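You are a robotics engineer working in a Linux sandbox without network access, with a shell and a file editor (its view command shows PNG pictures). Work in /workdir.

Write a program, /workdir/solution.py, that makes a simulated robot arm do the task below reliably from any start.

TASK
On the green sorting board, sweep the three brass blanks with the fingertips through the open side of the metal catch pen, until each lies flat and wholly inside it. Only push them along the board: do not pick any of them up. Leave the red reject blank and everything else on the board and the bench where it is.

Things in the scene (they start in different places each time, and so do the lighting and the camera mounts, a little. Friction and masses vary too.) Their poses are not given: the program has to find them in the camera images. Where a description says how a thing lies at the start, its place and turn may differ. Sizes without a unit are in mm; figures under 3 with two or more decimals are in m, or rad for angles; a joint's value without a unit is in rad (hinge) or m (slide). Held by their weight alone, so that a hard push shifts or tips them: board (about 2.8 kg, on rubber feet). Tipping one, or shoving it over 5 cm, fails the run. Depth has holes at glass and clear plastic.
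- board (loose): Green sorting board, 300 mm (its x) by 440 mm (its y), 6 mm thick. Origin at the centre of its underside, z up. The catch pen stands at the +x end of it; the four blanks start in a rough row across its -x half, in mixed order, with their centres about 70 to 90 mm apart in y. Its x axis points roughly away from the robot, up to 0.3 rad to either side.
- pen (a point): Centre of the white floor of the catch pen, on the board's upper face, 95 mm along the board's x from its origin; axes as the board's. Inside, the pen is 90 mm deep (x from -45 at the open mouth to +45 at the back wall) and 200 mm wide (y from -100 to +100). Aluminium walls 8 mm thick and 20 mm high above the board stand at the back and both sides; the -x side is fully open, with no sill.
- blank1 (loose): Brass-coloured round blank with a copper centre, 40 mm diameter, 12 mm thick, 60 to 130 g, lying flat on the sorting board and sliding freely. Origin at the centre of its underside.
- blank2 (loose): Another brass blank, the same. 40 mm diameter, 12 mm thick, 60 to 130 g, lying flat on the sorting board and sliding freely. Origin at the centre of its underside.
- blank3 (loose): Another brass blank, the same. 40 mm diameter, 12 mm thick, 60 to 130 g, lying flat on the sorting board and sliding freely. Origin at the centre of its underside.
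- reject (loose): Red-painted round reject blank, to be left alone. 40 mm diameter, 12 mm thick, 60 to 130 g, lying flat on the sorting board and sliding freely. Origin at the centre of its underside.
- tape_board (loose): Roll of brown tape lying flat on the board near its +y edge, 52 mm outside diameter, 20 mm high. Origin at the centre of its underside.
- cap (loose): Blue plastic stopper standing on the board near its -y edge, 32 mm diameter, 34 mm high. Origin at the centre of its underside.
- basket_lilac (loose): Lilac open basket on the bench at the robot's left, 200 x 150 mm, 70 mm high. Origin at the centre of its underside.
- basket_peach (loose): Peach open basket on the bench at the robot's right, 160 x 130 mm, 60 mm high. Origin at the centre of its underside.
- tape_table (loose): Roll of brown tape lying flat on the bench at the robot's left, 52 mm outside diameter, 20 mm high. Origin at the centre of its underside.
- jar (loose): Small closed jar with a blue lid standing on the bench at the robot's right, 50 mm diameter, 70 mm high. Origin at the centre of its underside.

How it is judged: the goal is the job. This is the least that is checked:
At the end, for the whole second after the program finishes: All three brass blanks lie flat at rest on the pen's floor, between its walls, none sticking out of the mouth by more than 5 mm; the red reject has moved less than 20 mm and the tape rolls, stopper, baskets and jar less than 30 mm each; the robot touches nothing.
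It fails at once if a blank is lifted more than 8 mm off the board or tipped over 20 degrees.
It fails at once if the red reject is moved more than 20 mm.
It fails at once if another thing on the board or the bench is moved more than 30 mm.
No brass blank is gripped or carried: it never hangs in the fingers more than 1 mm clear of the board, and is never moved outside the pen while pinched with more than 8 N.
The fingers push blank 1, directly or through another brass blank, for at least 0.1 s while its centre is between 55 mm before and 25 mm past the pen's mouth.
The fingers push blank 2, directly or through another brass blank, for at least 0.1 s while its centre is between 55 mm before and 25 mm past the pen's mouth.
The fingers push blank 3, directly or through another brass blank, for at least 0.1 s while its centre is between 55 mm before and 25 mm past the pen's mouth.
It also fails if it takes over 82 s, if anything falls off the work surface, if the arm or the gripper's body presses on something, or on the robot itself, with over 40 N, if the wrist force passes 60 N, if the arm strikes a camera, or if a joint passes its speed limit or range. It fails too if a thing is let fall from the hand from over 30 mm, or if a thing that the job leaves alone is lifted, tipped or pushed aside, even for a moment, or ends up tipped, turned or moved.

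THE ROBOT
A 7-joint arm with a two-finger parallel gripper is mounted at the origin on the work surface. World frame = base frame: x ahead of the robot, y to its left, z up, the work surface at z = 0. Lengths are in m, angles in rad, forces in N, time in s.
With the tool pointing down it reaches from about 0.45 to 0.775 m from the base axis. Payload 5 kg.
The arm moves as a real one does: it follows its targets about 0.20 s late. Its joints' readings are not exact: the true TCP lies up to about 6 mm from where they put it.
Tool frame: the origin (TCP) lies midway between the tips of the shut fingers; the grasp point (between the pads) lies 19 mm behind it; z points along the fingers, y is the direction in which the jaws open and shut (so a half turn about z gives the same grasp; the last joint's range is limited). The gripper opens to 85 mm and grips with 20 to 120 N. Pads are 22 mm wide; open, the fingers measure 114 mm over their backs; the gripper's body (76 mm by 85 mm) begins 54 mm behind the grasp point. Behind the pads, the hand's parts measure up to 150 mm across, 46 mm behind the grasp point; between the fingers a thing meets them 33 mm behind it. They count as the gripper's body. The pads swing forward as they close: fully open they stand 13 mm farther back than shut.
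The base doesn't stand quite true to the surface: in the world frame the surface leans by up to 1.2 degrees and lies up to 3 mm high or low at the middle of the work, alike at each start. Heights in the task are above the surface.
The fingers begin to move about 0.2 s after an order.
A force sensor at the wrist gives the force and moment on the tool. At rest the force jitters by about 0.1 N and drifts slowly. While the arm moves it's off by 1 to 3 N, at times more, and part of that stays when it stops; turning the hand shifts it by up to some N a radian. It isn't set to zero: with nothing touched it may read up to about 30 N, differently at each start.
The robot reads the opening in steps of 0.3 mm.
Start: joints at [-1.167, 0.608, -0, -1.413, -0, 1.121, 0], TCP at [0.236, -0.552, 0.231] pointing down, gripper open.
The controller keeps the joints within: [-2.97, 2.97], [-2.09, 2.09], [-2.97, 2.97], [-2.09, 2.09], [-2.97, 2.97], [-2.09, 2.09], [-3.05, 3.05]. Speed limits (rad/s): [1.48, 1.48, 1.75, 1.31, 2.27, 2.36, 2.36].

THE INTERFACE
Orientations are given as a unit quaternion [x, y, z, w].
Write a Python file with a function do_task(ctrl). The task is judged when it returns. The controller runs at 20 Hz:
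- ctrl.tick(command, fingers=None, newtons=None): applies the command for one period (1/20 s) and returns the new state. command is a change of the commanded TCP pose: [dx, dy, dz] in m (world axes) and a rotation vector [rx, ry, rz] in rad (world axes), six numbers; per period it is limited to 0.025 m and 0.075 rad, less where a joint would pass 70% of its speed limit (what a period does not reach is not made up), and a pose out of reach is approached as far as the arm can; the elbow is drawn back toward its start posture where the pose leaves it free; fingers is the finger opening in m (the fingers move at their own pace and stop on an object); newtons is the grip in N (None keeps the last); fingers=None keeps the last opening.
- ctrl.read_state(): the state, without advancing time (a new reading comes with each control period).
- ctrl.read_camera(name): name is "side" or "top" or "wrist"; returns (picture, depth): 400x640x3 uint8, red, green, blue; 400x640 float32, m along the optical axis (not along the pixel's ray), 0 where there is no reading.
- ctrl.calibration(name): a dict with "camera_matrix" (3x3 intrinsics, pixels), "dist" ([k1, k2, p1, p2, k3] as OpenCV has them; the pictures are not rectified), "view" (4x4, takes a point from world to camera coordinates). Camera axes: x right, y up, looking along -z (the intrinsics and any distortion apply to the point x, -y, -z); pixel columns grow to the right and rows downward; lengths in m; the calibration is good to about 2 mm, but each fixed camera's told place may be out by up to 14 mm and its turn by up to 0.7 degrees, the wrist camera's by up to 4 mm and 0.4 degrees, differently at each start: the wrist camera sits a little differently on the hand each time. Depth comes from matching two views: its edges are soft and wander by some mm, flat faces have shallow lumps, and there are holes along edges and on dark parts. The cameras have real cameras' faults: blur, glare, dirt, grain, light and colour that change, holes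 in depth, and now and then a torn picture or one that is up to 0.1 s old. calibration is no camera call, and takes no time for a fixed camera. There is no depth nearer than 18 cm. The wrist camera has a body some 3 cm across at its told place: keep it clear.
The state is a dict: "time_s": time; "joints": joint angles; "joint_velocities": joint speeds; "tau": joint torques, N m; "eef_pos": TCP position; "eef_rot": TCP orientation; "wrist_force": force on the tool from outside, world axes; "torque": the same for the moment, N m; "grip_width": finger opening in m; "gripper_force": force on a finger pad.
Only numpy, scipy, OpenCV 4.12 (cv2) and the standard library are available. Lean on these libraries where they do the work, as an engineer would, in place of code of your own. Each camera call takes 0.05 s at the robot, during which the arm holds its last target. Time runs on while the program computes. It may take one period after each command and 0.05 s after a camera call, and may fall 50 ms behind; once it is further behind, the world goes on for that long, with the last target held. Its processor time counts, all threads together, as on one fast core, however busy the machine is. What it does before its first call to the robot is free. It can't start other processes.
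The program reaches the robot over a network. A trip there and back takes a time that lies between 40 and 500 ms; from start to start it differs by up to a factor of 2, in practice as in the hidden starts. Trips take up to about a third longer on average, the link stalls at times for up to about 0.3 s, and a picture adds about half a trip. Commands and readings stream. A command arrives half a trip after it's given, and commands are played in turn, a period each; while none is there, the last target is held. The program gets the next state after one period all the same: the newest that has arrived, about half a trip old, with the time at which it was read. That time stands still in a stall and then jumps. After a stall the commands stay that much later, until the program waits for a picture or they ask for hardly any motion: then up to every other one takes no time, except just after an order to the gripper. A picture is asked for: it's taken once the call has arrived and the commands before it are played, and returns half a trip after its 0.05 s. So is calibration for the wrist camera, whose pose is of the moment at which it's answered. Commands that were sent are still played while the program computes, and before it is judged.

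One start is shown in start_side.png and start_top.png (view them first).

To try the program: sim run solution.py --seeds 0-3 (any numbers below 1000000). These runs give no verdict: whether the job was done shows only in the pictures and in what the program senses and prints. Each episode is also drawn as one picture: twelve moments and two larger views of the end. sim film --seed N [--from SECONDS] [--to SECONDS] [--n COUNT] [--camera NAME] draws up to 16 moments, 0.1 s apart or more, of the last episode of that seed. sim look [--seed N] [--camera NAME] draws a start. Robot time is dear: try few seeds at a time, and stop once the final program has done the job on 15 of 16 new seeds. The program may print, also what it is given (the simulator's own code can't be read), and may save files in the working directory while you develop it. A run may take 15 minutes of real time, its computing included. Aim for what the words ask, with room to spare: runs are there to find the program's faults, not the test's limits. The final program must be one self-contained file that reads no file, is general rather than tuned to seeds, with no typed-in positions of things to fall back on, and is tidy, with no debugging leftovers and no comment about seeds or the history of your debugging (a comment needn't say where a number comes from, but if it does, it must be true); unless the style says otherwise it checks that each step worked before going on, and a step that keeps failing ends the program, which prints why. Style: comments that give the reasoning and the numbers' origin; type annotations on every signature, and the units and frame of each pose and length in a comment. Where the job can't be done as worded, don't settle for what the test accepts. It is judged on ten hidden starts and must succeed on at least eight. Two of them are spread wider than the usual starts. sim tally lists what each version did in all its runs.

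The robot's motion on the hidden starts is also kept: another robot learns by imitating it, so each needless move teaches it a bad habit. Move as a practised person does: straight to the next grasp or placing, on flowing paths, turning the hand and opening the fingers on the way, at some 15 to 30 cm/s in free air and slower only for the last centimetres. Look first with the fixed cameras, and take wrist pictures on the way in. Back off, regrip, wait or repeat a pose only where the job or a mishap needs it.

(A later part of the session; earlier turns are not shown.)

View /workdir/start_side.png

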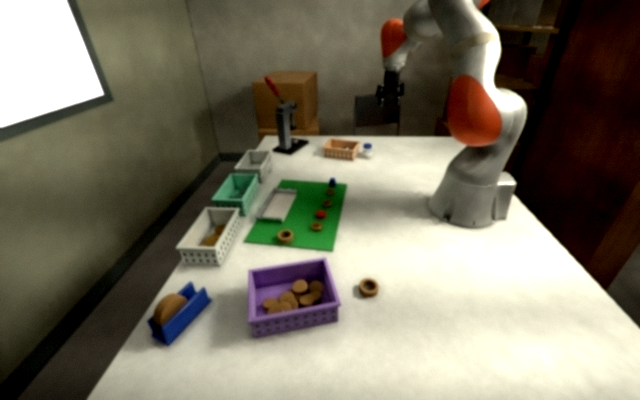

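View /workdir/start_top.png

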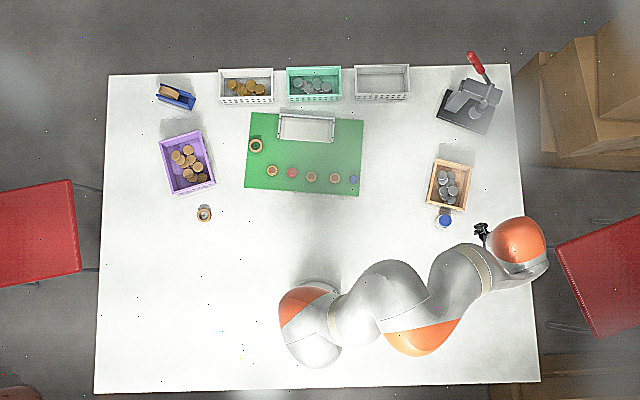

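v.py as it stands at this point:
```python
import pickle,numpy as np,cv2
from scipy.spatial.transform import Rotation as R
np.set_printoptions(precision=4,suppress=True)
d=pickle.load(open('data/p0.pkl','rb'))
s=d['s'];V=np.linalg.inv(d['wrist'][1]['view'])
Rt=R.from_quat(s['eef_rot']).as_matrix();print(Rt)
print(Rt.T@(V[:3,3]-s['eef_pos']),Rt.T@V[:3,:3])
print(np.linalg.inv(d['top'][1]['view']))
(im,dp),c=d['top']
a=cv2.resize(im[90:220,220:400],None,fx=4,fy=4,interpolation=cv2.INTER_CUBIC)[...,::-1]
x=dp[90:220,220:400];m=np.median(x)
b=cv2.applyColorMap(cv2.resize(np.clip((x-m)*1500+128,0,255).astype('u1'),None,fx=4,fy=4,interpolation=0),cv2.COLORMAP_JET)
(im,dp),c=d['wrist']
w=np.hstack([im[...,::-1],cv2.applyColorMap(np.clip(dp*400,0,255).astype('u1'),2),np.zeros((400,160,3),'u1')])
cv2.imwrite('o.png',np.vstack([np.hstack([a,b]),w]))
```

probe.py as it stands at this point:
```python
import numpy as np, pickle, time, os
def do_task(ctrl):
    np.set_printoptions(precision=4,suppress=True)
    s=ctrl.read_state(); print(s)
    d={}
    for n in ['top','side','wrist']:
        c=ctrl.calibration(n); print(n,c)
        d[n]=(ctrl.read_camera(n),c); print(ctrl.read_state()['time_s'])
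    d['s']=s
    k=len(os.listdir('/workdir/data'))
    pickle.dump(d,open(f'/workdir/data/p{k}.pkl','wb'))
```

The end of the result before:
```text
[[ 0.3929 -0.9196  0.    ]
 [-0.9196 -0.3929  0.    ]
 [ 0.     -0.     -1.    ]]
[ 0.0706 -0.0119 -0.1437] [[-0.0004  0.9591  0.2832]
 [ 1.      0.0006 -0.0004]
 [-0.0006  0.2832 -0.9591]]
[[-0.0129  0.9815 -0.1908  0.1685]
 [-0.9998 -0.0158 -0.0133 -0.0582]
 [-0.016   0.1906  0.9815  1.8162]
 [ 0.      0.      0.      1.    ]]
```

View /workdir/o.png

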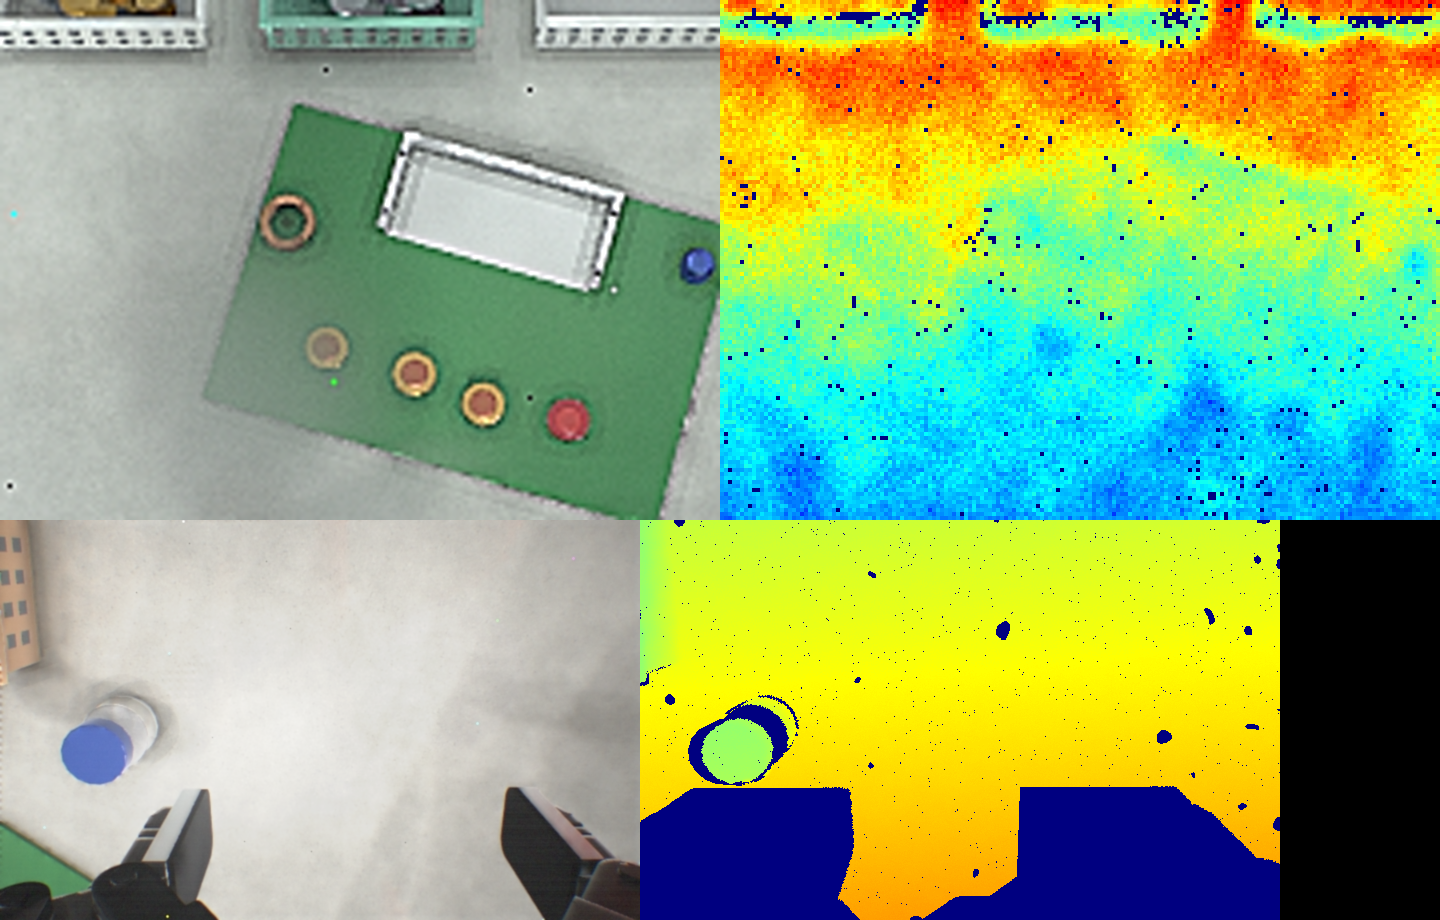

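```bash
cd /workdir; for s in 1 2 3 4 5 6 7 8 9 10 11 12; do sim look --seed $s --camera top; done; ls pics
```

```text
picture: /workdir/pics/look_1.png
picture: /workdir/pics/look_2.png
picture: /workdir/pics/look_3.png
picture: /workdir/pics/look_4.png
picture: /workdir/pics/look_5.png
picture: /workdir/pics/look_6.png
picture: /workdir/pics/look_7.png
picture: /workdir/pics/look_8.png
picture: /workdir/pics/look_9.png
picture: /workdir/pics/look_10.png
picture: /workdir/pics/look_11.png
picture: /workdir/pics/look_12.png
look_1.png
look_10.png
look_11.png
look_12.png
look_2.png
look_3.png
look_4.png
look_5.png
look_6.png
look_7.png
look_8.png
look_9.png
```

```bash
cd /workdir; python3 -c "
import cv2,numpy as np
t=[]
for s in range(1,13):
    a=cv2.imread(f'pics/look_{s}.png');t.append(cv2.resize(a[60:250,190:440],None,fx=1.8,fy=1.8,interpolation=2))
print(a.shape)
cv2.imwrite('o.png',np.vstack([np.hstack(t[i:i+4]) for i in (0,4,8)]))"
```

View /workdir/o.png

```text
(400, 640, 3)
```

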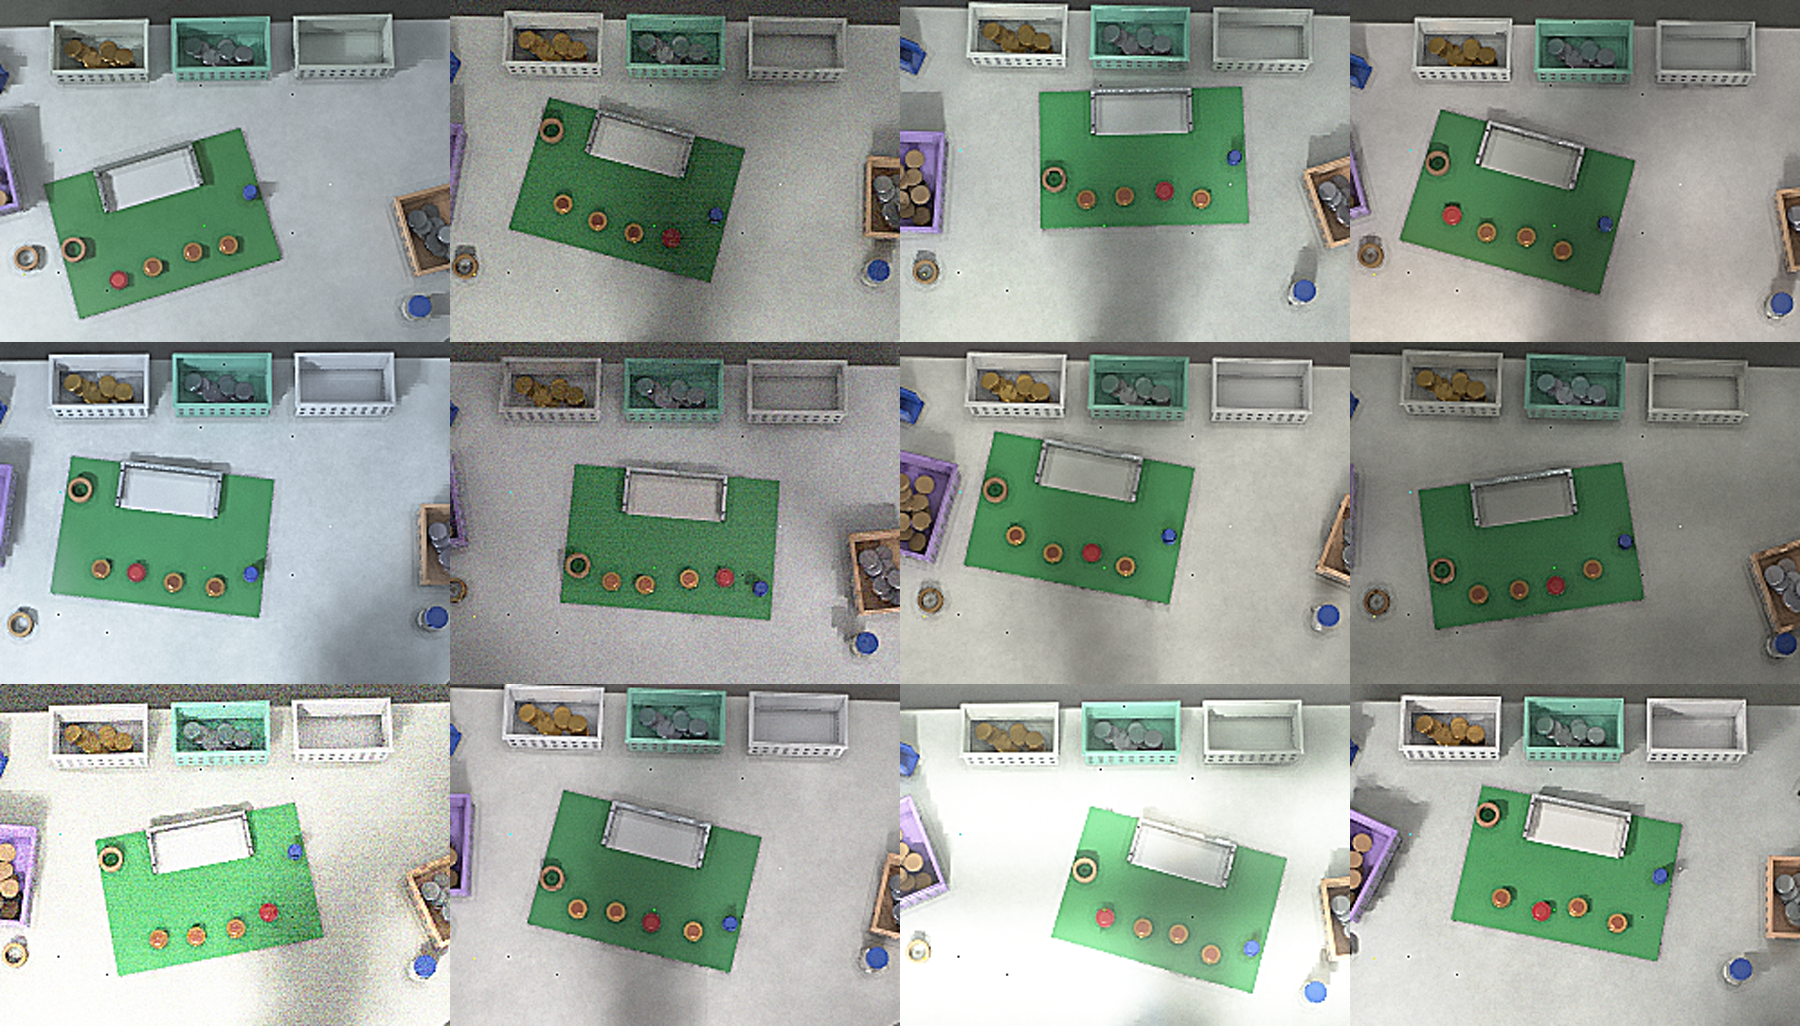

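```bash
cd /workdir; cat > probe.py <<'E'
import numpy as np, pickle, time, os, cv2
from scipy.spatial.transform import Rotation as R
def board(im,c):
    hsv=cv2.cvtColor(cv2.GaussianBlur(im,(0,0),1),cv2.COLOR_RGB2HSV)
    m=cv2.inRange(hsv,(45,50,20),(72,255,255))
    n,l,st,_=cv2.connectedComponentsWithStats(m); k=1+np.argmax(st[1:,4])
    v,u=np.nonzero(l==k);K=c['camera_matrix'];T=np.linalg.inv(c['view'])
    r=np.c_[(u-K[0,2])/K[0,0],-(v-K[1,2])/K[1,1],-np.ones(len(u))]@T[:3,:3].T
    p=T[:3,3]+r*((.006-T[2,3])/r[:,2])[:,None]
    (x,y),(w,h),a=cv2.minAreaRect((p[:,:2]*1000).astype('f4'))
    print(x,y,w,h,a)
    return np.array([x,y])/1000,np.radians((a+45)%90-45)
def do_task(ctrl):
    np.set_printoptions(precision=4,suppress=True)
    s=ctrl.read_state(); P=[s['eef_pos'].copy(),R.from_quat(s['eef_rot'])]
    d={'shots':[],'log':[],'touch':[]}
    d['top']=(ctrl.read_camera('top'),ctrl.calibration('top'))
    c,yaw=board(d['top'][0][0],d['top'][1])
    def tick(p,r,f=None):
        s=ctrl.tick(np.r_[p-P[0],(r*P[1].inv()).as_rotvec()],fingers=f);P[0]=p;P[1]=r;d['log'].append((p,s));return s
    def go(p,r,T,f=None,w=8):
        p0,r0=P;rv=(r*r0.inv()).as_rotvec();n=int(T*20)
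        for i in range(1,n+1):
            u=i/n;u=u*u*(3-2*u);tick(p0+(p-p0)*u,R.from_rotvec(rv*u)*r0,f)
        for i in range(w):tick(p,r)
    def shot():
        im=ctrl.read_camera('wrist');s=ctrl.read_state();d['shots'].append((im,ctrl.calibration('wrist'),s))
    B=lambda x,y,z:np.r_[c+R.from_euler('z',yaw).as_matrix()[:2,:2]@[x,y],z]
    r=R.from_euler('z',yaw)*R.from_euler('x',np.pi)
    shot()
    go(B(-.07,0,.22),r*R.from_euler('y',.3),3,.026);shot()
    go(B(0.0,0,.16),r,1);shot()
    for x,y in [(0.0,.08),(0.09,-.04),(-.135,0)]:
        go(B(x,y,.06),r,1,w=0);go(B(x,y,.022),r,.7,w=12)
        f0=np.mean([q[1]['wrist_force'] for q in d['log'][-4:]],0);i0=len(d['log'])
        while P[0][2]>-.012:
            s=tick(P[0]-[0,0,.0004],r)
            if s['wrist_force'][2]-f0[2]>4:break
        p=P[0]
        go(p+[0,0,.008],r,.3,w=6)
        print([(round(q[0][2]*1e3,1),round(q[1]['eef_pos'][2]*1e3,1),round(q[1]['wrist_force'][2]-f0[2],1)) for q in d['log'][-18:-2]].__repr__().replace('np.float64',''))
        d['touch'].append((i0,len(d['log']),f0));shot()
        go(B(x,y,.06),r,.5,w=0)
    k=len(os.listdir('/workdir/data'))
    pickle.dump(d,open(f'/workdir/data/p{k}.pkl','wb'))
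E
sim run probe.py --seeds 2; ls data pics
```

```text
seed 2: stopped at 12.50 s: the force at the wrist passed 60 N (12.5 s)
  peaks (forces smoothed over 0.04 s; joint_speed as a share of its limit): {'wrist_N': 61.39, 'joint_speed': 0.46}
  printed:
    581.5206298828125 79.98426818847656 443.6956787109375 302.11749267578125 75.60247039794922
seed 2 drawn, picture: /workdir/pics/film_2_2.png
1 run
data:
p0.pkl

pics:
film_2_2.png
look_1.png
look_10.png
look_11.png
look_12.png
look_2.png
look_3.png
look_4.png
look_5.png
look_6.png
look_7.png
look_8.png
look_9.png
```

View /workdir/pics/film_2_2.png

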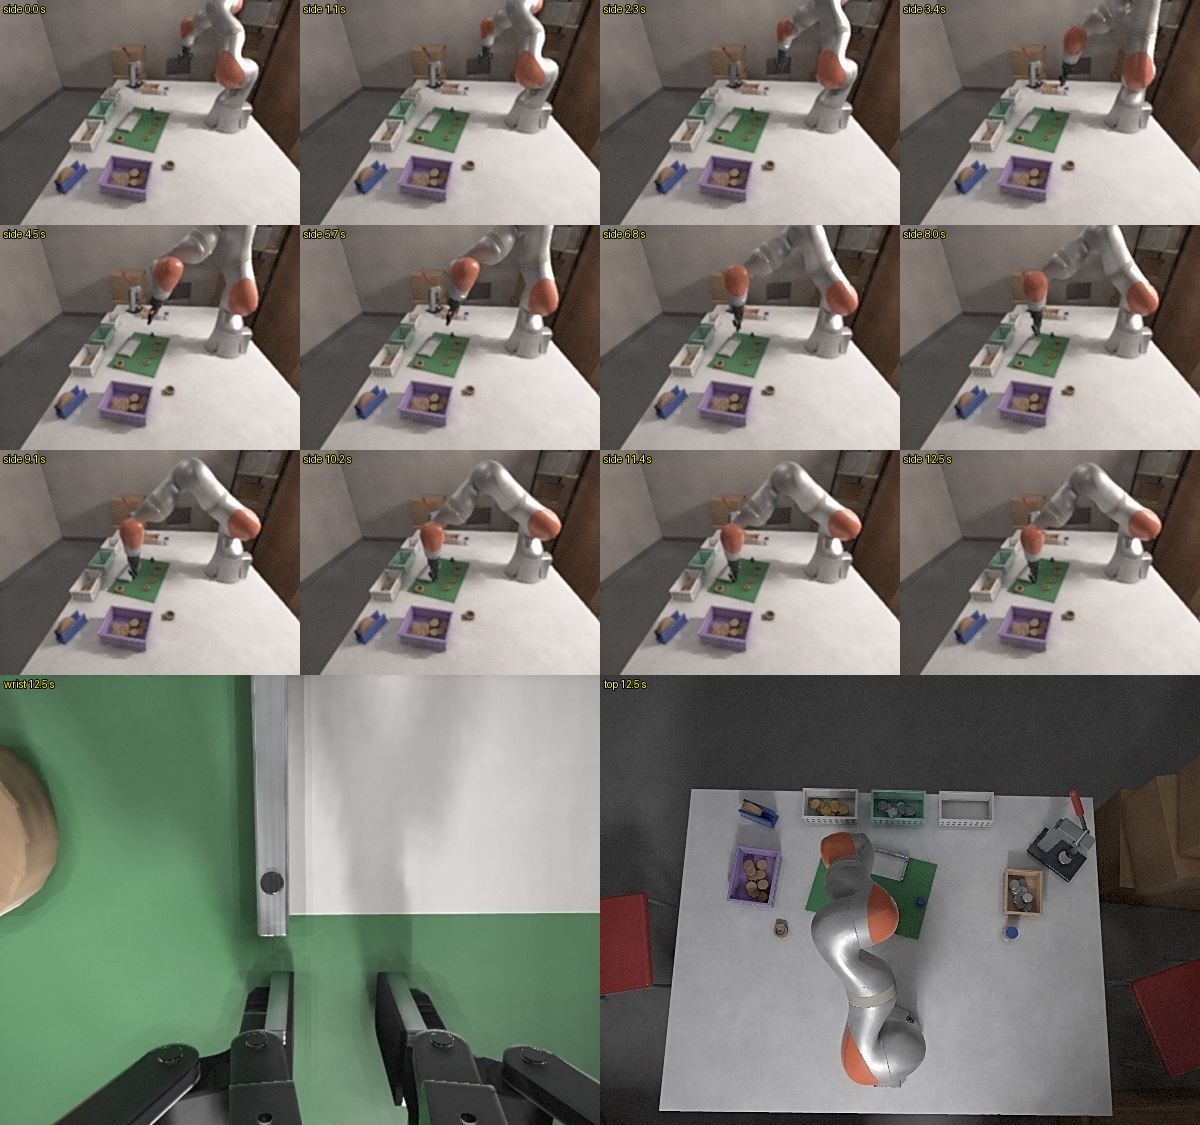

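```bash
cd /workdir; python3 - <<'E'
s=open('probe.py').read()
a=s.index("    for x,y in [(0.0,.08)")
s=s[:a]+'''    k=len(os.listdir('/workdir/data'))
    def save(): pickle.dump(d,open(f'/workdir/data/p{k}.pkl','wb'))
    save()
    pls=[]
    for (im,dp),cal,_ in d['shots'][1:]:
        hsv=cv2.cvtColor(cv2.GaussianBlur(im,(0,0),1),cv2.COLOR_RGB2HSV)
        m=cv2.erode(cv2.inRange(hsv,(45,50,20),(72,255,255)),np.ones((15,15)))
        v,u=np.nonzero((m>0)&(dp>0));v=v[::9];u=u[::9];K=cal['camera_matrix'];T=np.linalg.inv(cal['view'])
        p=(np.c_[(u-K[0,2])/K[0,0],-(v-K[1,2])/K[1,1],-np.ones(len(u))]*dp[v,u,None])@T[:3,:3].T+T[:3,3]
        A=np.c_[p[:,:2]-[.6,0],np.ones(len(p))];ok=abs(p[:,2]-np.median(p[:,2]))<.01
        for i in range(3):
            pl=np.linalg.lstsq(A[ok],p[ok,2],rcond=None)[0];e=A@pl-p[:,2];ok=abs(e)<.003
        print('plane',pl,e[ok].std());pls.append(pl)
    for x,y in [(-0.01,.09),(0.085,-.03),(-.01,-.12)]:
        zs=[pl@np.r_[B(x,y,0)[:2]-[.6,0],1] for pl in pls];z=zs[1]
        go(B(x,y,.06),r,1,w=0);go(B(x,y,z+.005),r,.9,w=12)
        f0=np.mean([q[1]['wrist_force'] for q in d['log'][-4:]],0);i0=len(d['log'])
        while P[0][2]>-.012:
            s=tick(P[0]-[0,0,.00012],r)
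            if s['wrist_force'][2]-f0[2]>2:break
        p=P[0]
        print(p,'pred',np.array(zs)*1e3,'touch',s['eef_pos'][2]*1e3)
        go(p+[0,0,.006],r,.2,w=10)
        print([(round(q[0][2]*1e3,1),round(q[1]['eef_pos'][2]*1e3,1),round(q[1]['wrist_force'][2]-f0[2],1)) for q in d['log'][-18:-4]].__repr__().replace('np.float64',''))
        d['touch'].append((i0,len(d['log']),f0));shot();save()
        go(B(x,y,.06),r,.5,w=0)
'''
open('probe.py','w').write(s)
E
sim run probe.py --seeds 1-2
```

```text
seed 1: ran (50.05 s)
  peaks (forces smoothed over 0.04 s; joint_speed as a share of its limit): {'wrist_N': 1.44, 'joint_speed': 0.49}
  printed:
    489.2272644042969 139.2681121826172 299.1121826171875 438.9537048339844 15.221637725830078
    plane [-0.0011  0.0181  0.0022] 0.0008189342709267058
    plane [-0.0021  0.0186  0.0039] 0.0007576690239395157
    [ 0.4559  0.2235 -0.012 ] pred [6.4089 8.3153] touch 12.531626844926036
    [((-11.6), (13.0), (0.0)), ((-11.8), (12.8), (0.1)), ((-11.9), (12.7), (0.3)), ((-12.0), (12.5), (0.3)), ((-11.1), (12.4), (0.3)), ((-9.0), (12.3), (0.1)), ((-6.9), (12.2), (0.1)), ((-6.0), (12.1), (0.1)), ((-6.0), (11.9), (0.0)), ((-6.0), (11.9), (-0.1)), ((-6.0), (12.1), (-0.3)), ((-6.0), (12.8), (-0.3)), ((-6.0), (13.9), (-0.3)), ((-6.0), (14.8), (0.3))]
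    [ 0.5791  0.1326 -0.012 ] pred [4.6229 6.3702] touch 12.527557947825477
    [((-11.7), (12.9), (0.3)), ((-11.8), (12.8), (0.3)), ((-11.9), (12.6), (0.4)), ((-12.0), (12.5), (0.4)), ((-11.1), (12.4), (0.3)), ((-9.0), (12.3), (0.2)), ((-7.0), (12.2), (0.1)), ((-6.0), (12.0), (0.2)), ((-6.0), (11.9), (0.1)), ((-6.0), (11.9), (0.1)), ((-6.0), (11.9), (-0.3)), ((-6.0), (12.5), (-0.5)), ((-6.0), (13.5), (0.0)), ((-6.0), (14.8), (0.2))]
    [ 0.5111  0.0209 -0.012 ] pred [2.6767 4.4386] touch 12.49789166115577
    [((-11.7), (12.9), (0.2)), ((-11.8), (12.8), (0.2)), ((-11.9), (12.6), (0.1)), ((-12.0), (12.5), (0.3)), ((-11.1), (12.4), (0.3)), ((-9.0), (12.3), (0.2)), ((-7.0), (12.1), (0.3)), ((-6.0), (12.0), (0.3)), ((-6.0), (11.9), (0.3)), ((-6.0), (11.8), (0.1)), ((-6.0), (12.1), (-0.5)), ((-6.0), (12.7), (-0.2)), ((-6.0), (13.9), (0.1)), ((-6.0), (14.6), (0.2))]
seed 2: ran (30.51 s)
  peaks (forces smoothed over 0.04 s; joint_speed as a share of its limit): {'wrist_N': 25.77, 'joint_speed': 0.46}
  printed:
    581.5206298828125 79.98426818847656 443.6956787109375 302.11749267578125 75.60247039794922
    plane [0.0009 0.0169 0.0013] 0.0007926499633687948
    plane [-0.0011  0.0165  0.0033] 0.0007294753351422543
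    [0.5942 0.1696 0.0043] pred [4.1127 6.109 ] touch 6.138806728875474
    [((4.6), (6.5), (0.2)), ((4.5), (6.4), (0.3)), ((4.4), (6.3), (0.1)), ((4.3), (6.1), (2.1)), ((5.2), (6.1), (5.0)), ((7.3), (6.0), (7.7)), ((9.3), (6.0), (10.5)), ((10.3), (5.9), (12.5)), ((10.3), (5.9), (16.4)), ((10.3), (5.8), (18.4)), ((10.3), (5.8), (21.1)), ((10.3), (5.7), (23.6)), ((10.3), (5.7), (24.1)), ((10.3), (5.9), (15.1))]
    [0.6564 0.0298 0.0025] pred [1.8111 3.7307] touch 4.175341982318996
    [((2.9), (4.6), (0.2)), ((2.7), (4.4), (0.3)), ((2.6), (4.3), (0.5)), ((2.5), (4.2), (3.1)), ((3.4), (4.1), (5.6)), ((5.5), (4.1), (8.5)), ((7.6), (4.0), (11.0)), ((8.5), (4.0), (12.5)), ((8.5), (3.9), (14.9)), ((8.5), (3.9), (18.0)), ((8.5), (3.9), (17.4)), ((8.5), (4.0), (10.4)), ((8.5), (4.5), (-0.4)), ((8.5), (5.1), (-0.2))]
    [ 0.542  -0.0338  0.001 ] pred [0.6369 2.8087] touch 2.68831356785049
    [((1.3), (3.1), (0.1)), ((1.2), (3.0), (0.2)), ((1.1), (2.8), (0.4)), ((1.0), (2.7), (4.0)), ((1.9), (2.6), (7.8)), ((4.0), (2.6), (10.3)), ((6.0), (2.5), (15.4)), ((7.0), (2.4), (19.0)), ((7.0), (2.4), (21.6)), ((7.0), (2.3), (25.2)), ((7.0), (2.3), (26.4)), ((7.0), (2.5), (13.1)), ((7.0), (2.9), (-0.4)), ((7.0), (3.9), (-0.1))]
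seed 1 drawn, picture: /workdir/pics/film_4_1.png
seed 2 drawn, picture: /workdir/pics/film_4_2.png
2 run
```

```bash
cd /workdir; cat > v.py <<'E'
import pickle,numpy as np,cv2
from scipy.spatial.transform import Rotation as R
np.set_printoptions(precision=4,suppress=True,linewidth=160)
rows=[]
for k in (1,2):
    d=pickle.load(open(f'data/p{k}.pkl','rb'))
    for (im,dp),c,s in d['shots']:
        V=np.linalg.inv(c['view']);Rt=R.from_quat(s['eef_rot']).as_matrix()
        print(s['time_s'],s['eef_pos'],Rt.T@(V[:3,3]-s['eef_pos']),R.from_matrix(Rt.T@V[:3,:3]).as_rotvec(),s['grip_width'],s['joints'])
    print(c['camera_matrix'],c['dist'])
    rows.append(np.hstack([d['shots'][i][0][0][...,::-1] for i in (1,2,4)]))
    rows.append(np.hstack([cv2.applyColorMap(np.clip((d['shots'][i][0][1]-.15)*900,0,255).astype('u1'),2) for i in (1,2,4)]))
for p,s in d['log'][0:200:3]: print(round(s['time_s'],2),p,s['eef_pos']-p,s['wrist_force'],s['grip_width'])
cv2.imwrite('o.png',np.vstack(rows))
E
python3 v.py
```

View /workdir/o.png

```text
0.7167 [ 0.2357 -0.5517  0.2313] [ 0.0706 -0.0119 -0.1437] [2.0666 2.0677 0.2983] 0.085408 [-1.167   0.6078 -0.     -1.4132 -0.      1.1206  0.    ]
4.8417 [0.5149 0.0969 0.2205] [ 0.0706 -0.0119 -0.1437] [2.0667 2.0676 0.2983] 0.026062 [ 0.0562  0.3348  0.2549 -1.924  -0.3846  0.6683  0.8149]
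6.975 [0.5827 0.0796 0.1606] [ 0.0706 -0.0119 -0.1437] [2.0666 2.0676 0.2984] 0.026062 [ 0.0016  0.678   0.1983 -1.5117 -0.1505  0.9679  0.4941]
13.825 [0.5955 0.1692 0.0108] [ 0.0706 -0.0119 -0.1437] [2.0666 2.0677 0.2983] 0.026062 [ 0.2655  0.9609  0.0177 -1.4224 -0.0207  0.7595  0.5419]
20.8333 [0.6576 0.0294 0.009 ] [ 0.0706 -0.0119 -0.1437] [2.0666 2.0677 0.2983] 0.026062 [ 0.0434  1.0326  0.0021 -1.2685 -0.0024  0.8416  0.2974]
28.1333 [ 0.5432 -0.0342  0.0075] [ 0.0706 -0.0119 -0.1437] [2.0666 2.0677 0.2983] 0.026062 [-0.0631  0.8547  0.0004 -1.681  -0.0007  0.607   0.1891]
[[490.5    0.   316.42]
 [  0.   490.5  177.2 ]
 [  0.     0.     1.  ]] [-0.  0.  0.  0.  0.]
0.525 [ 0.2357 -0.5517  0.2313] [ 0.0706 -0.0119 -0.1437] [2.0666 2.0677 0.2983] 0.085408 [-1.167   0.6078  0.     -1.4132  0.      1.1206  0.    ]
4.5 [0.4641 0.095  0.2436] [ 0.0706 -0.0119 -0.1437] [2.0668 2.0676 0.2983] 0.026062 [-0.247   0.2061  0.4824 -2.0286 -0.1217  0.6745  0.0332]
6.4167 [0.5315 0.1135 0.1836] [ 0.0707 -0.0119 -0.1437] [2.0665 2.0675 0.2985] 0.026062 [ 0.0066  0.5908  0.2823 -1.6075 -0.1779  1.0106  0.0788]
20.7 [0.4983 0.1977 0.0175] [ 0.0706 -0.0119 -0.1437] [2.0666 2.0677 0.2983] 0.026062 [ 0.3654  0.8406  0.0089 -1.6721  0.0062  0.6694  0.1008]
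34.675 [0.6215 0.1068 0.0175] [ 0.0706 -0.0119 -0.1437] [2.0666 2.0677 0.2983] 0.026062 [ 0.1685  0.9907  0.0012 -1.3332  0.0015  0.8595 -0.0974]
47.85 [ 0.5535 -0.0049  0.0175] [ 0.0706 -0.0119 -0.1437] [2.0666 2.0677 0.2983] 0.026062 [-0.0037  0.8661 -0.0034 -1.6133 -0.0041  0.7037 -0.2685]
[[490.5    0.   316.42]
 [  0.   490.5  177.2 ]
 [  0.     0.     1.  ]] [-0.  0.  0.  0.  0.]
0.8 [ 0.2359 -0.5512  0.2313] [-0.0002 -0.0006  0.    ] [  2.3208 -14.73    -6.7134] 0.085408
0.95 [ 0.2381 -0.5432  0.2312] [-0.0024 -0.0086  0.0001] [  2.3234 -14.7873  -6.7548] 0.085408
1.08 [ 0.2427 -0.5264  0.2309] [-0.0068 -0.025   0.0004] [  2.1429 -15.156   -6.5541] 0.085408
1.24 [ 0.2495 -0.5019  0.2305] [-0.0124 -0.0448  0.0007] [  2.153  -15.2779  -6.8509] 0.07221999999999999
1.4 [ 0.2581 -0.4707  0.23  ] [-0.0173 -0.063   0.0011] [  2.792  -15.3223  -6.8734] 0.048984
1.52 [ 0.2684 -0.4338  0.2293] [-0.0234 -0.0853  0.0015] [  2.4182 -15.8939  -6.4363] 0.030771999999999997
1.69 [ 0.2799 -0.3921  0.2286] [-0.0265 -0.0976  0.0018] [  2.1526 -15.171   -6.8125] 0.026062
1.85 [ 0.2924 -0.3468  0.2279] [-0.0298 -0.1106  0.0021] [  2.8624 -14.6559  -4.6777] 0.026062
1.99 [ 0.3057 -0.2987  0.2271] [-0.0329 -0.1233  0.0024] [  2.0407 -14.7795  -6.6244] 0.026062
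2.15 [ 0.3194 -0.249   0.2262] [-0.0338 -0.1283  0.0026] [  2.7593 -13.1492  -7.2395] 0.026062
2.3 [ 0.3334 -0.1986  0.2254] [-0.0346 -0.1326  0.0028] [  3.6036 -14.1955  -6.3648] 0.026062
2.44 [ 0.3472 -0.1486  0.2245] [-0.0345 -0.1381  0.0036] [  0.8493 -14.2669  -7.1862] 0.026062
2.59 [ 0.3607 -0.0998  0.2237] [-0.0258 -0.1446  0.0084] [  2.3308 -13.1145  -6.9039] 0.026062
2.74 [ 0.3735 -0.0535  0.2229] [-0.0135 -0.149   0.0146] [  2.1305 -15.1972  -4.593 ] 0.026062
2.9 [ 0.3854 -0.0105  0.2222] [-0.0007 -0.1456  0.02  ] [  2.0874 -13.8617  -6.4955] 0.026062
3.04 [0.396  0.0281 0.2216] [ 0.0074 -0.1417  0.0231] [  2.6574 -15.1529  -7.0547] 0.026062
3.19 [0.4052 0.0614 0.221 ] [ 0.0138 -0.1308  0.0246] [  3.4992 -14.3144  -7.8097] 0.026062
3.34 [0.4126 0.0882 0.2206] [ 0.0186 -0.1162  0.0248] [  1.6513 -14.095   -7.5968] 0.026062
3.49 [0.418  0.1077 0.2202] [ 0.0234 -0.0987  0.0247] [  2.5269 -14.2344  -8.0134] 0.026062
3.64 [0.4211 0.1187 0.22  ] [ 0.0288 -0.0782  0.0244] [  3.3285 -13.9372  -8.1638] 0.026062
3.8 [0.4217 0.1209 0.22  ] [ 0.0351 -0.0543  0.0241] [  3.344  -13.3647  -6.7816] 0.026062
3.92 [0.4217 0.1209 0.22  ] [ 0.0387 -0.0405  0.0239] [  1.85   -13.0424  -7.4267] 0.026062
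4.09 [0.4217 0.1209 0.22  ] [ 0.0415 -0.0294  0.0236] [  2.6491 -13.2433  -7.288 ] 0.026062
4.79 [0.4236 0.1214 0.2183] [ 0.0405 -0.0263  0.0253] [  2.0868 -14.0684  -6.8792] 0.026062
4.95 [0.4322 0.1238 0.2106] [ 0.0319 -0.0287  0.0329] [  1.952  -14.2811  -6.8231] 0.026062
5.09 [0.4455 0.1274 0.1989] [ 0.0198 -0.032   0.0436] [  1.3655 -14.0968  -6.2017] 0.026062
5.25 [0.4605 0.1315 0.1855] [ 0.0105 -0.0344  0.0521] [  1.4977 -13.5963  -7.2089] 0.026062
5.39 [0.4746 0.1353 0.173 ] [ 0.0059 -0.0356  0.0565] [  1.3675 -14.4742  -7.0976] 0.026062
5.54 [0.4851 0.1382 0.1636] [ 0.0084 -0.0349  0.0546] [  3.2218 -14.2814  -5.9234] 0.026062
5.68 [0.4892 0.1393 0.16  ] [ 0.0178 -0.0324  0.0465] [  2.7899 -13.6111  -7.2351] 0.026062
5.84 [0.4892 0.1393 0.16  ] [ 0.0309 -0.0289  0.0346] [  3.2931 -13.7432  -6.8493] 0.026062
6.0 [0.4892 0.1393 0.16  ] [ 0.0389 -0.0267  0.0269] [  2.4344 -14.471   -6.8572] 0.026062
6.65 [0.489  0.1399 0.1593] [ 0.0426 -0.0264  0.0243] [  2.0669 -13.788   -6.8237] 0.026062
6.81 [0.4858 0.148  0.1496] [ 0.0459 -0.0346  0.034 ] [  2.2102 -13.7756  -6.8676] 0.026062
6.92 [0.4799 0.163  0.1318] [ 0.0517 -0.0493  0.0514] [  2.2511 -14.045   -6.4259] 0.026062
7.1 [0.4726 0.1814 0.11  ] [ 0.0569 -0.0623  0.0668] [  2.1943 -14.4787  -5.778 ] 0.026062
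7.26 [0.4653 0.1998 0.0882] [ 0.0597 -0.0688  0.0747] [  2.6336 -15.059   -6.4125] 0.026062
7.39 [0.4594 0.2147 0.0704] [ 0.0602 -0.0697  0.0758] [  2.1844 -15.0718  -6.8436] 0.026062
7.55 [0.4562 0.2229 0.0607] [ 0.0561 -0.0592  0.0634] [  2.0434 -14.7554  -6.858 ] 0.026062
7.7 [0.4559 0.2235 0.0584] [ 0.0498 -0.0435  0.0464] [  2.3024 -14.0768  -6.8041] 0.026062
7.86 [0.4559 0.2235 0.0512] [ 0.0448 -0.0317  0.0395] [  1.9306 -13.249   -7.7726] 0.026062
7.99 [0.4559 0.2235 0.0405] [ 0.0431 -0.0276  0.0448] [  2.664  -13.8057  -5.9088] 0.026062
8.15 [0.4559 0.2235 0.029 ] [ 0.0426 -0.0262  0.0506] [  2.8873 -14.0475  -6.0716] 0.026062
8.29 [0.4559 0.2235 0.0192] [ 0.0425 -0.0258  0.0526] [  1.8623 -13.9775  -5.6909] 0.026062
8.46 [0.4559 0.2235 0.0137] [ 0.0425 -0.0258  0.0465] [  2.5499 -13.8873  -6.92  ] 0.026062
8.6 [0.4559 0.2235 0.0133] [ 0.0424 -0.0258  0.0369] [  2.1564 -13.2221  -7.2551] 0.026062
8.74 [0.4559 0.2235 0.0133] [ 0.0424 -0.0258  0.0291] [  2.7265 -14.1948  -7.4777] 0.026062
8.91 [0.4559 0.2235 0.0133] [ 0.0424 -0.0258  0.0249] [  2.0651 -14.1604  -6.9131] 0.026062
9.03 [0.4559 0.2235 0.0133] [ 0.0424 -0.0258  0.024 ] [  2.4381 -14.142   -6.8862] 0.026062
9.21 [0.4559 0.2235 0.0131] [ 0.0424 -0.0258  0.0239] [  2.4507 -14.1527  -6.5291] 0.026062
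9.36 [0.4559 0.2235 0.0127] [ 0.0424 -0.0258  0.0242] [  2.457  -14.0962  -6.5994] 0.026062
9.51 [0.4559 0.2235 0.0124] [ 0.0424 -0.0258  0.0244] [  2.4806 -14.1139  -6.5692] 0.026062
9.65 [0.4559 0.2235 0.012 ] [ 0.0424 -0.0258  0.0245] [  2.5998 -14.1024  -6.4104] 0.026062
9.81 [0.4559 0.2235 0.0116] [ 0.0424 -0.0258  0.0245] [  2.461  -14.097   -6.2649] 0.026062
9.95 [0.4559 0.2235 0.0113] [ 0.0424 -0.0258  0.0246] [  2.2197 -14.0612  -6.5888] 0.026062
10.11 [0.4559 0.2235 0.0109] [ 0.0424 -0.0258  0.0245] [  2.2651 -14.0661  -6.2944] 0.026062
10.25 [0.4559 0.2235 0.0106] [ 0.0424 -0.0258  0.0246] [  2.5636 -14.2154  -6.5471] 0.026062
10.4 [0.4559 0.2235 0.0102] [ 0.0424 -0.0258  0.0246] [  2.6425 -14.1007  -6.5887] 0.026062
10.54 [0.4559 0.2235 0.0098] [ 0.0424 -0.0258  0.0246] [  2.5837 -14.0763  -6.5945] 0.026062
10.7 [0.4559 0.2235 0.0095] [ 0.0424 -0.0258  0.0246] [  2.6701 -14.0564  -6.463 ] 0.026062
10.86 [0.4559 0.2235 0.0091] [ 0.0424 -0.0258  0.0245] [  2.8524 -13.9248  -6.4384] 0.026062
11.01 [0.4559 0.2235 0.0088] [ 0.0424 -0.0258  0.0245] [  2.7815 -14.0715  -6.6013] 0.026062
11.16 [0.4559 0.2235 0.0084] [ 0.0424 -0.0258  0.0245] [  2.9329 -13.9843  -6.7868] 0.026062
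11.29 [0.4559 0.2235 0.008 ] [ 0.0424 -0.0258  0.0246] [  2.9129 -14.2002  -6.6999] 0.026062
11.46 [0.4559 0.2235 0.0077] [ 0.0424 -0.0258  0.0245] [  2.8858 -14.1838  -6.5841] 0.026062
11.61 [0.4559 0.2235 0.0073] [ 0.0424 -0.0258  0.0245] [  2.7559 -14.1379  -6.7234] 0.026062
11.75 [0.4559 0.2235 0.007 ] [ 0.0424 -0.0258  0.0246] [  2.9229 -14.1513  -6.7724] 0.026062
```

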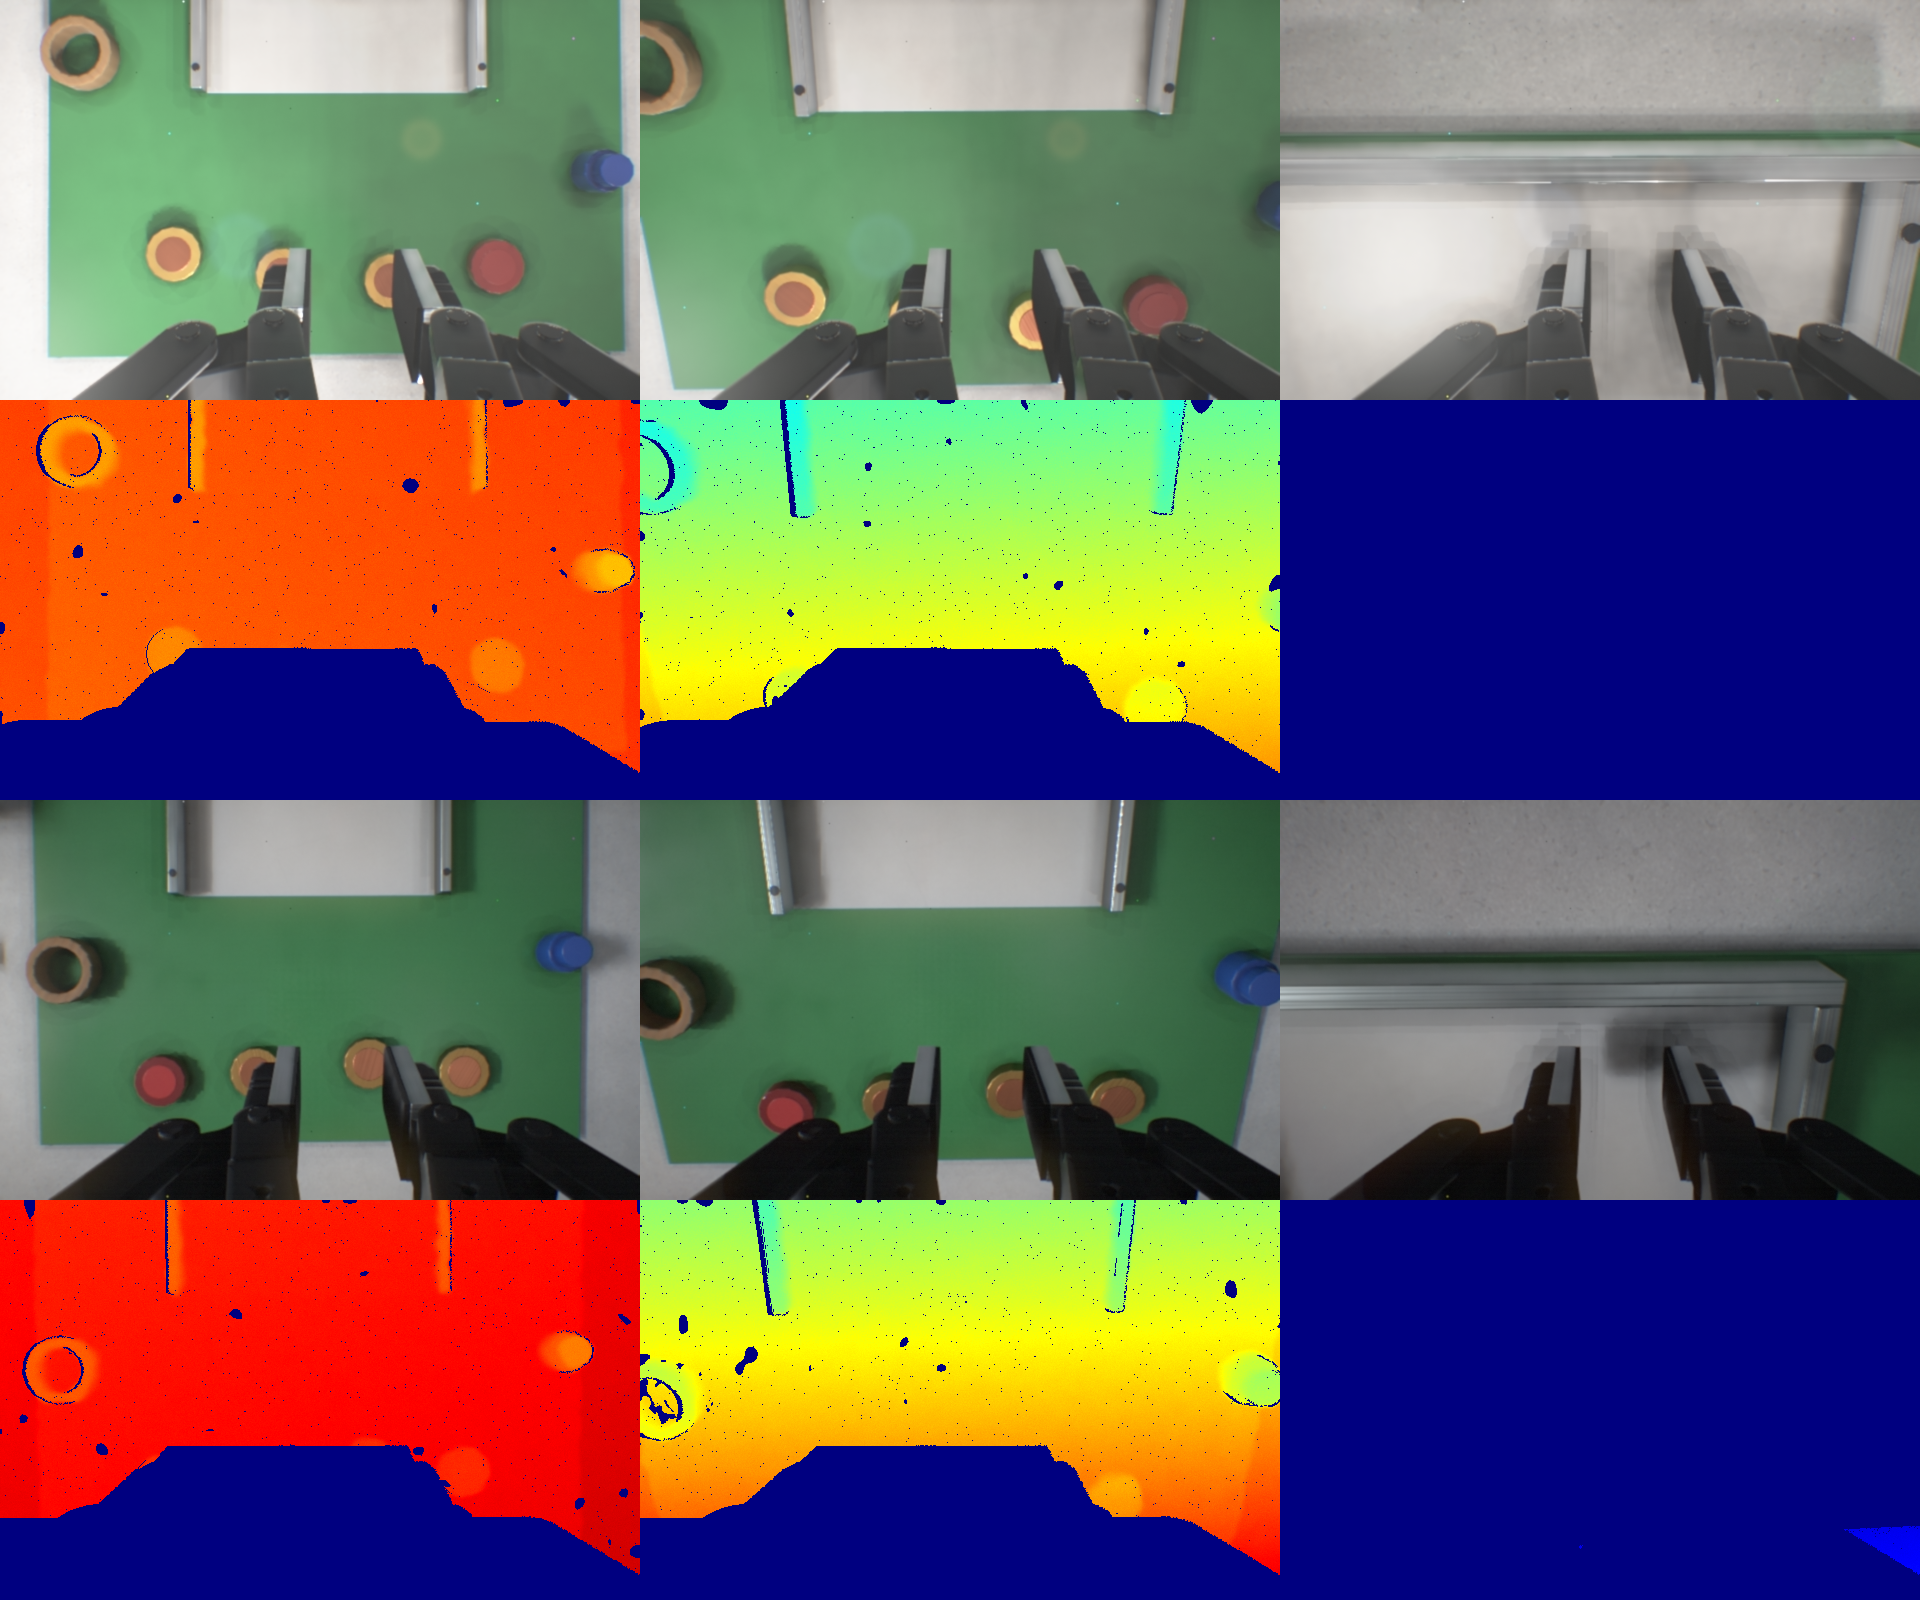

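```bash
cd /workdir; cat > v.py <<'E'
import pickle,numpy as np,cv2
np.set_printoptions(precision=4,suppress=True,linewidth=160)
rows=[]
for k in (0,1,2):
    d=pickle.load(open(f'data/p{k}.pkl','rb'))
    im=d['wrist'][0][0] if k==0 else d['shots'][0][0][0]
    rows.append(np.hstack([cv2.resize(im[250:330,a:a+100,::-1],None,fx=5,fy=5,interpolation=0) for a in (150,470)]))
    if k==0: continue
    r=[]
    for (im,dp),c,s in d['shots'][:3]:
        K=c['camera_matrix'];T=np.linalg.inv(c['view'])
        v,u=np.mgrid[:400,:640]
        p=(np.dstack([(u-K[0,2])/K[0,0],-(v-K[1,2])/K[1,1],-np.ones(u.shape)])*dp[...,None])@T[:3,:3].T+T[:3,3]
        f=im.astype(float);g=(f[...,1]-np.maximum(f[...,0],f[...,2]))/(f.sum(2)+1)
        m=(cv2.erode((g>.03).astype('u1'),np.ones((11,11)))>0)&(dp>0)
        if m.sum()<20000: m=dp>.3
        A=np.dstack([p[...,0]-.6,p[...,1],np.ones(u.shape)])
        for i in range(3):
            pl=np.linalg.lstsq(A[m],p[m][:,2],rcond=None)[0];e=p[...,2]-A@pl;m&=abs(e)<.005
        print(k,pl,T[:3,3],np.median(dp[m]))
        r.append(cv2.applyColorMap(np.clip(e*4e4+128,0,255).astype('u1'),2))
        if len(r)==2:
            for row in (130,200):
                gg=g[row-5:row+5].mean(0);ok=np.nonzero(gg>.04)[0]
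                print('width',ok[0],ok[-1],np.linalg.norm((lambda q:q[0]-q[1])([(lambda ray:T[:3,3]+ray*(pl@[T[0,3]-.6,T[1,3],1]-T[2,3])/(ray[2]-pl[:2]@ray[:2]))(T[:3,:3]@[(x-K[0,2])/K[0,0],-(row-K[1,2])/K[1,1],-1]) for x in (ok[0]-.5,ok[-1]+.5)])))
    rows.append(cv2.resize(np.hstack(r),(1000,208)))
cv2.imwrite('o.png',np.vstack(rows))
E
python3 v.py
```

View /workdir/o.png

```text
1 [ 0.005   0.0199 -0.0011] [ 0.2744 -0.612   0.375 ] 0.40087643
1 [0.0009 0.0169 0.0013] [0.5422 0.1023 0.3787] 0.3763386
width 50 619 0.4380082966767728
width 50 620 0.4378408750939776
1 [-0.0011  0.0166  0.0033] [0.6542 0.0736 0.3042] 0.3125118
2 [0.0107 0.0239 0.0044] [ 0.2744 -0.612   0.375 ] 0.40096948
2 [-0.0012  0.0182  0.0022] [0.4915 0.114  0.4006] 0.39591706
width 37 580 0.4381656656535939
width 80 580 0.40582353087346523
2 [-0.0022  0.0186  0.0039] [0.6025 0.1442 0.3243] 0.3332224
```

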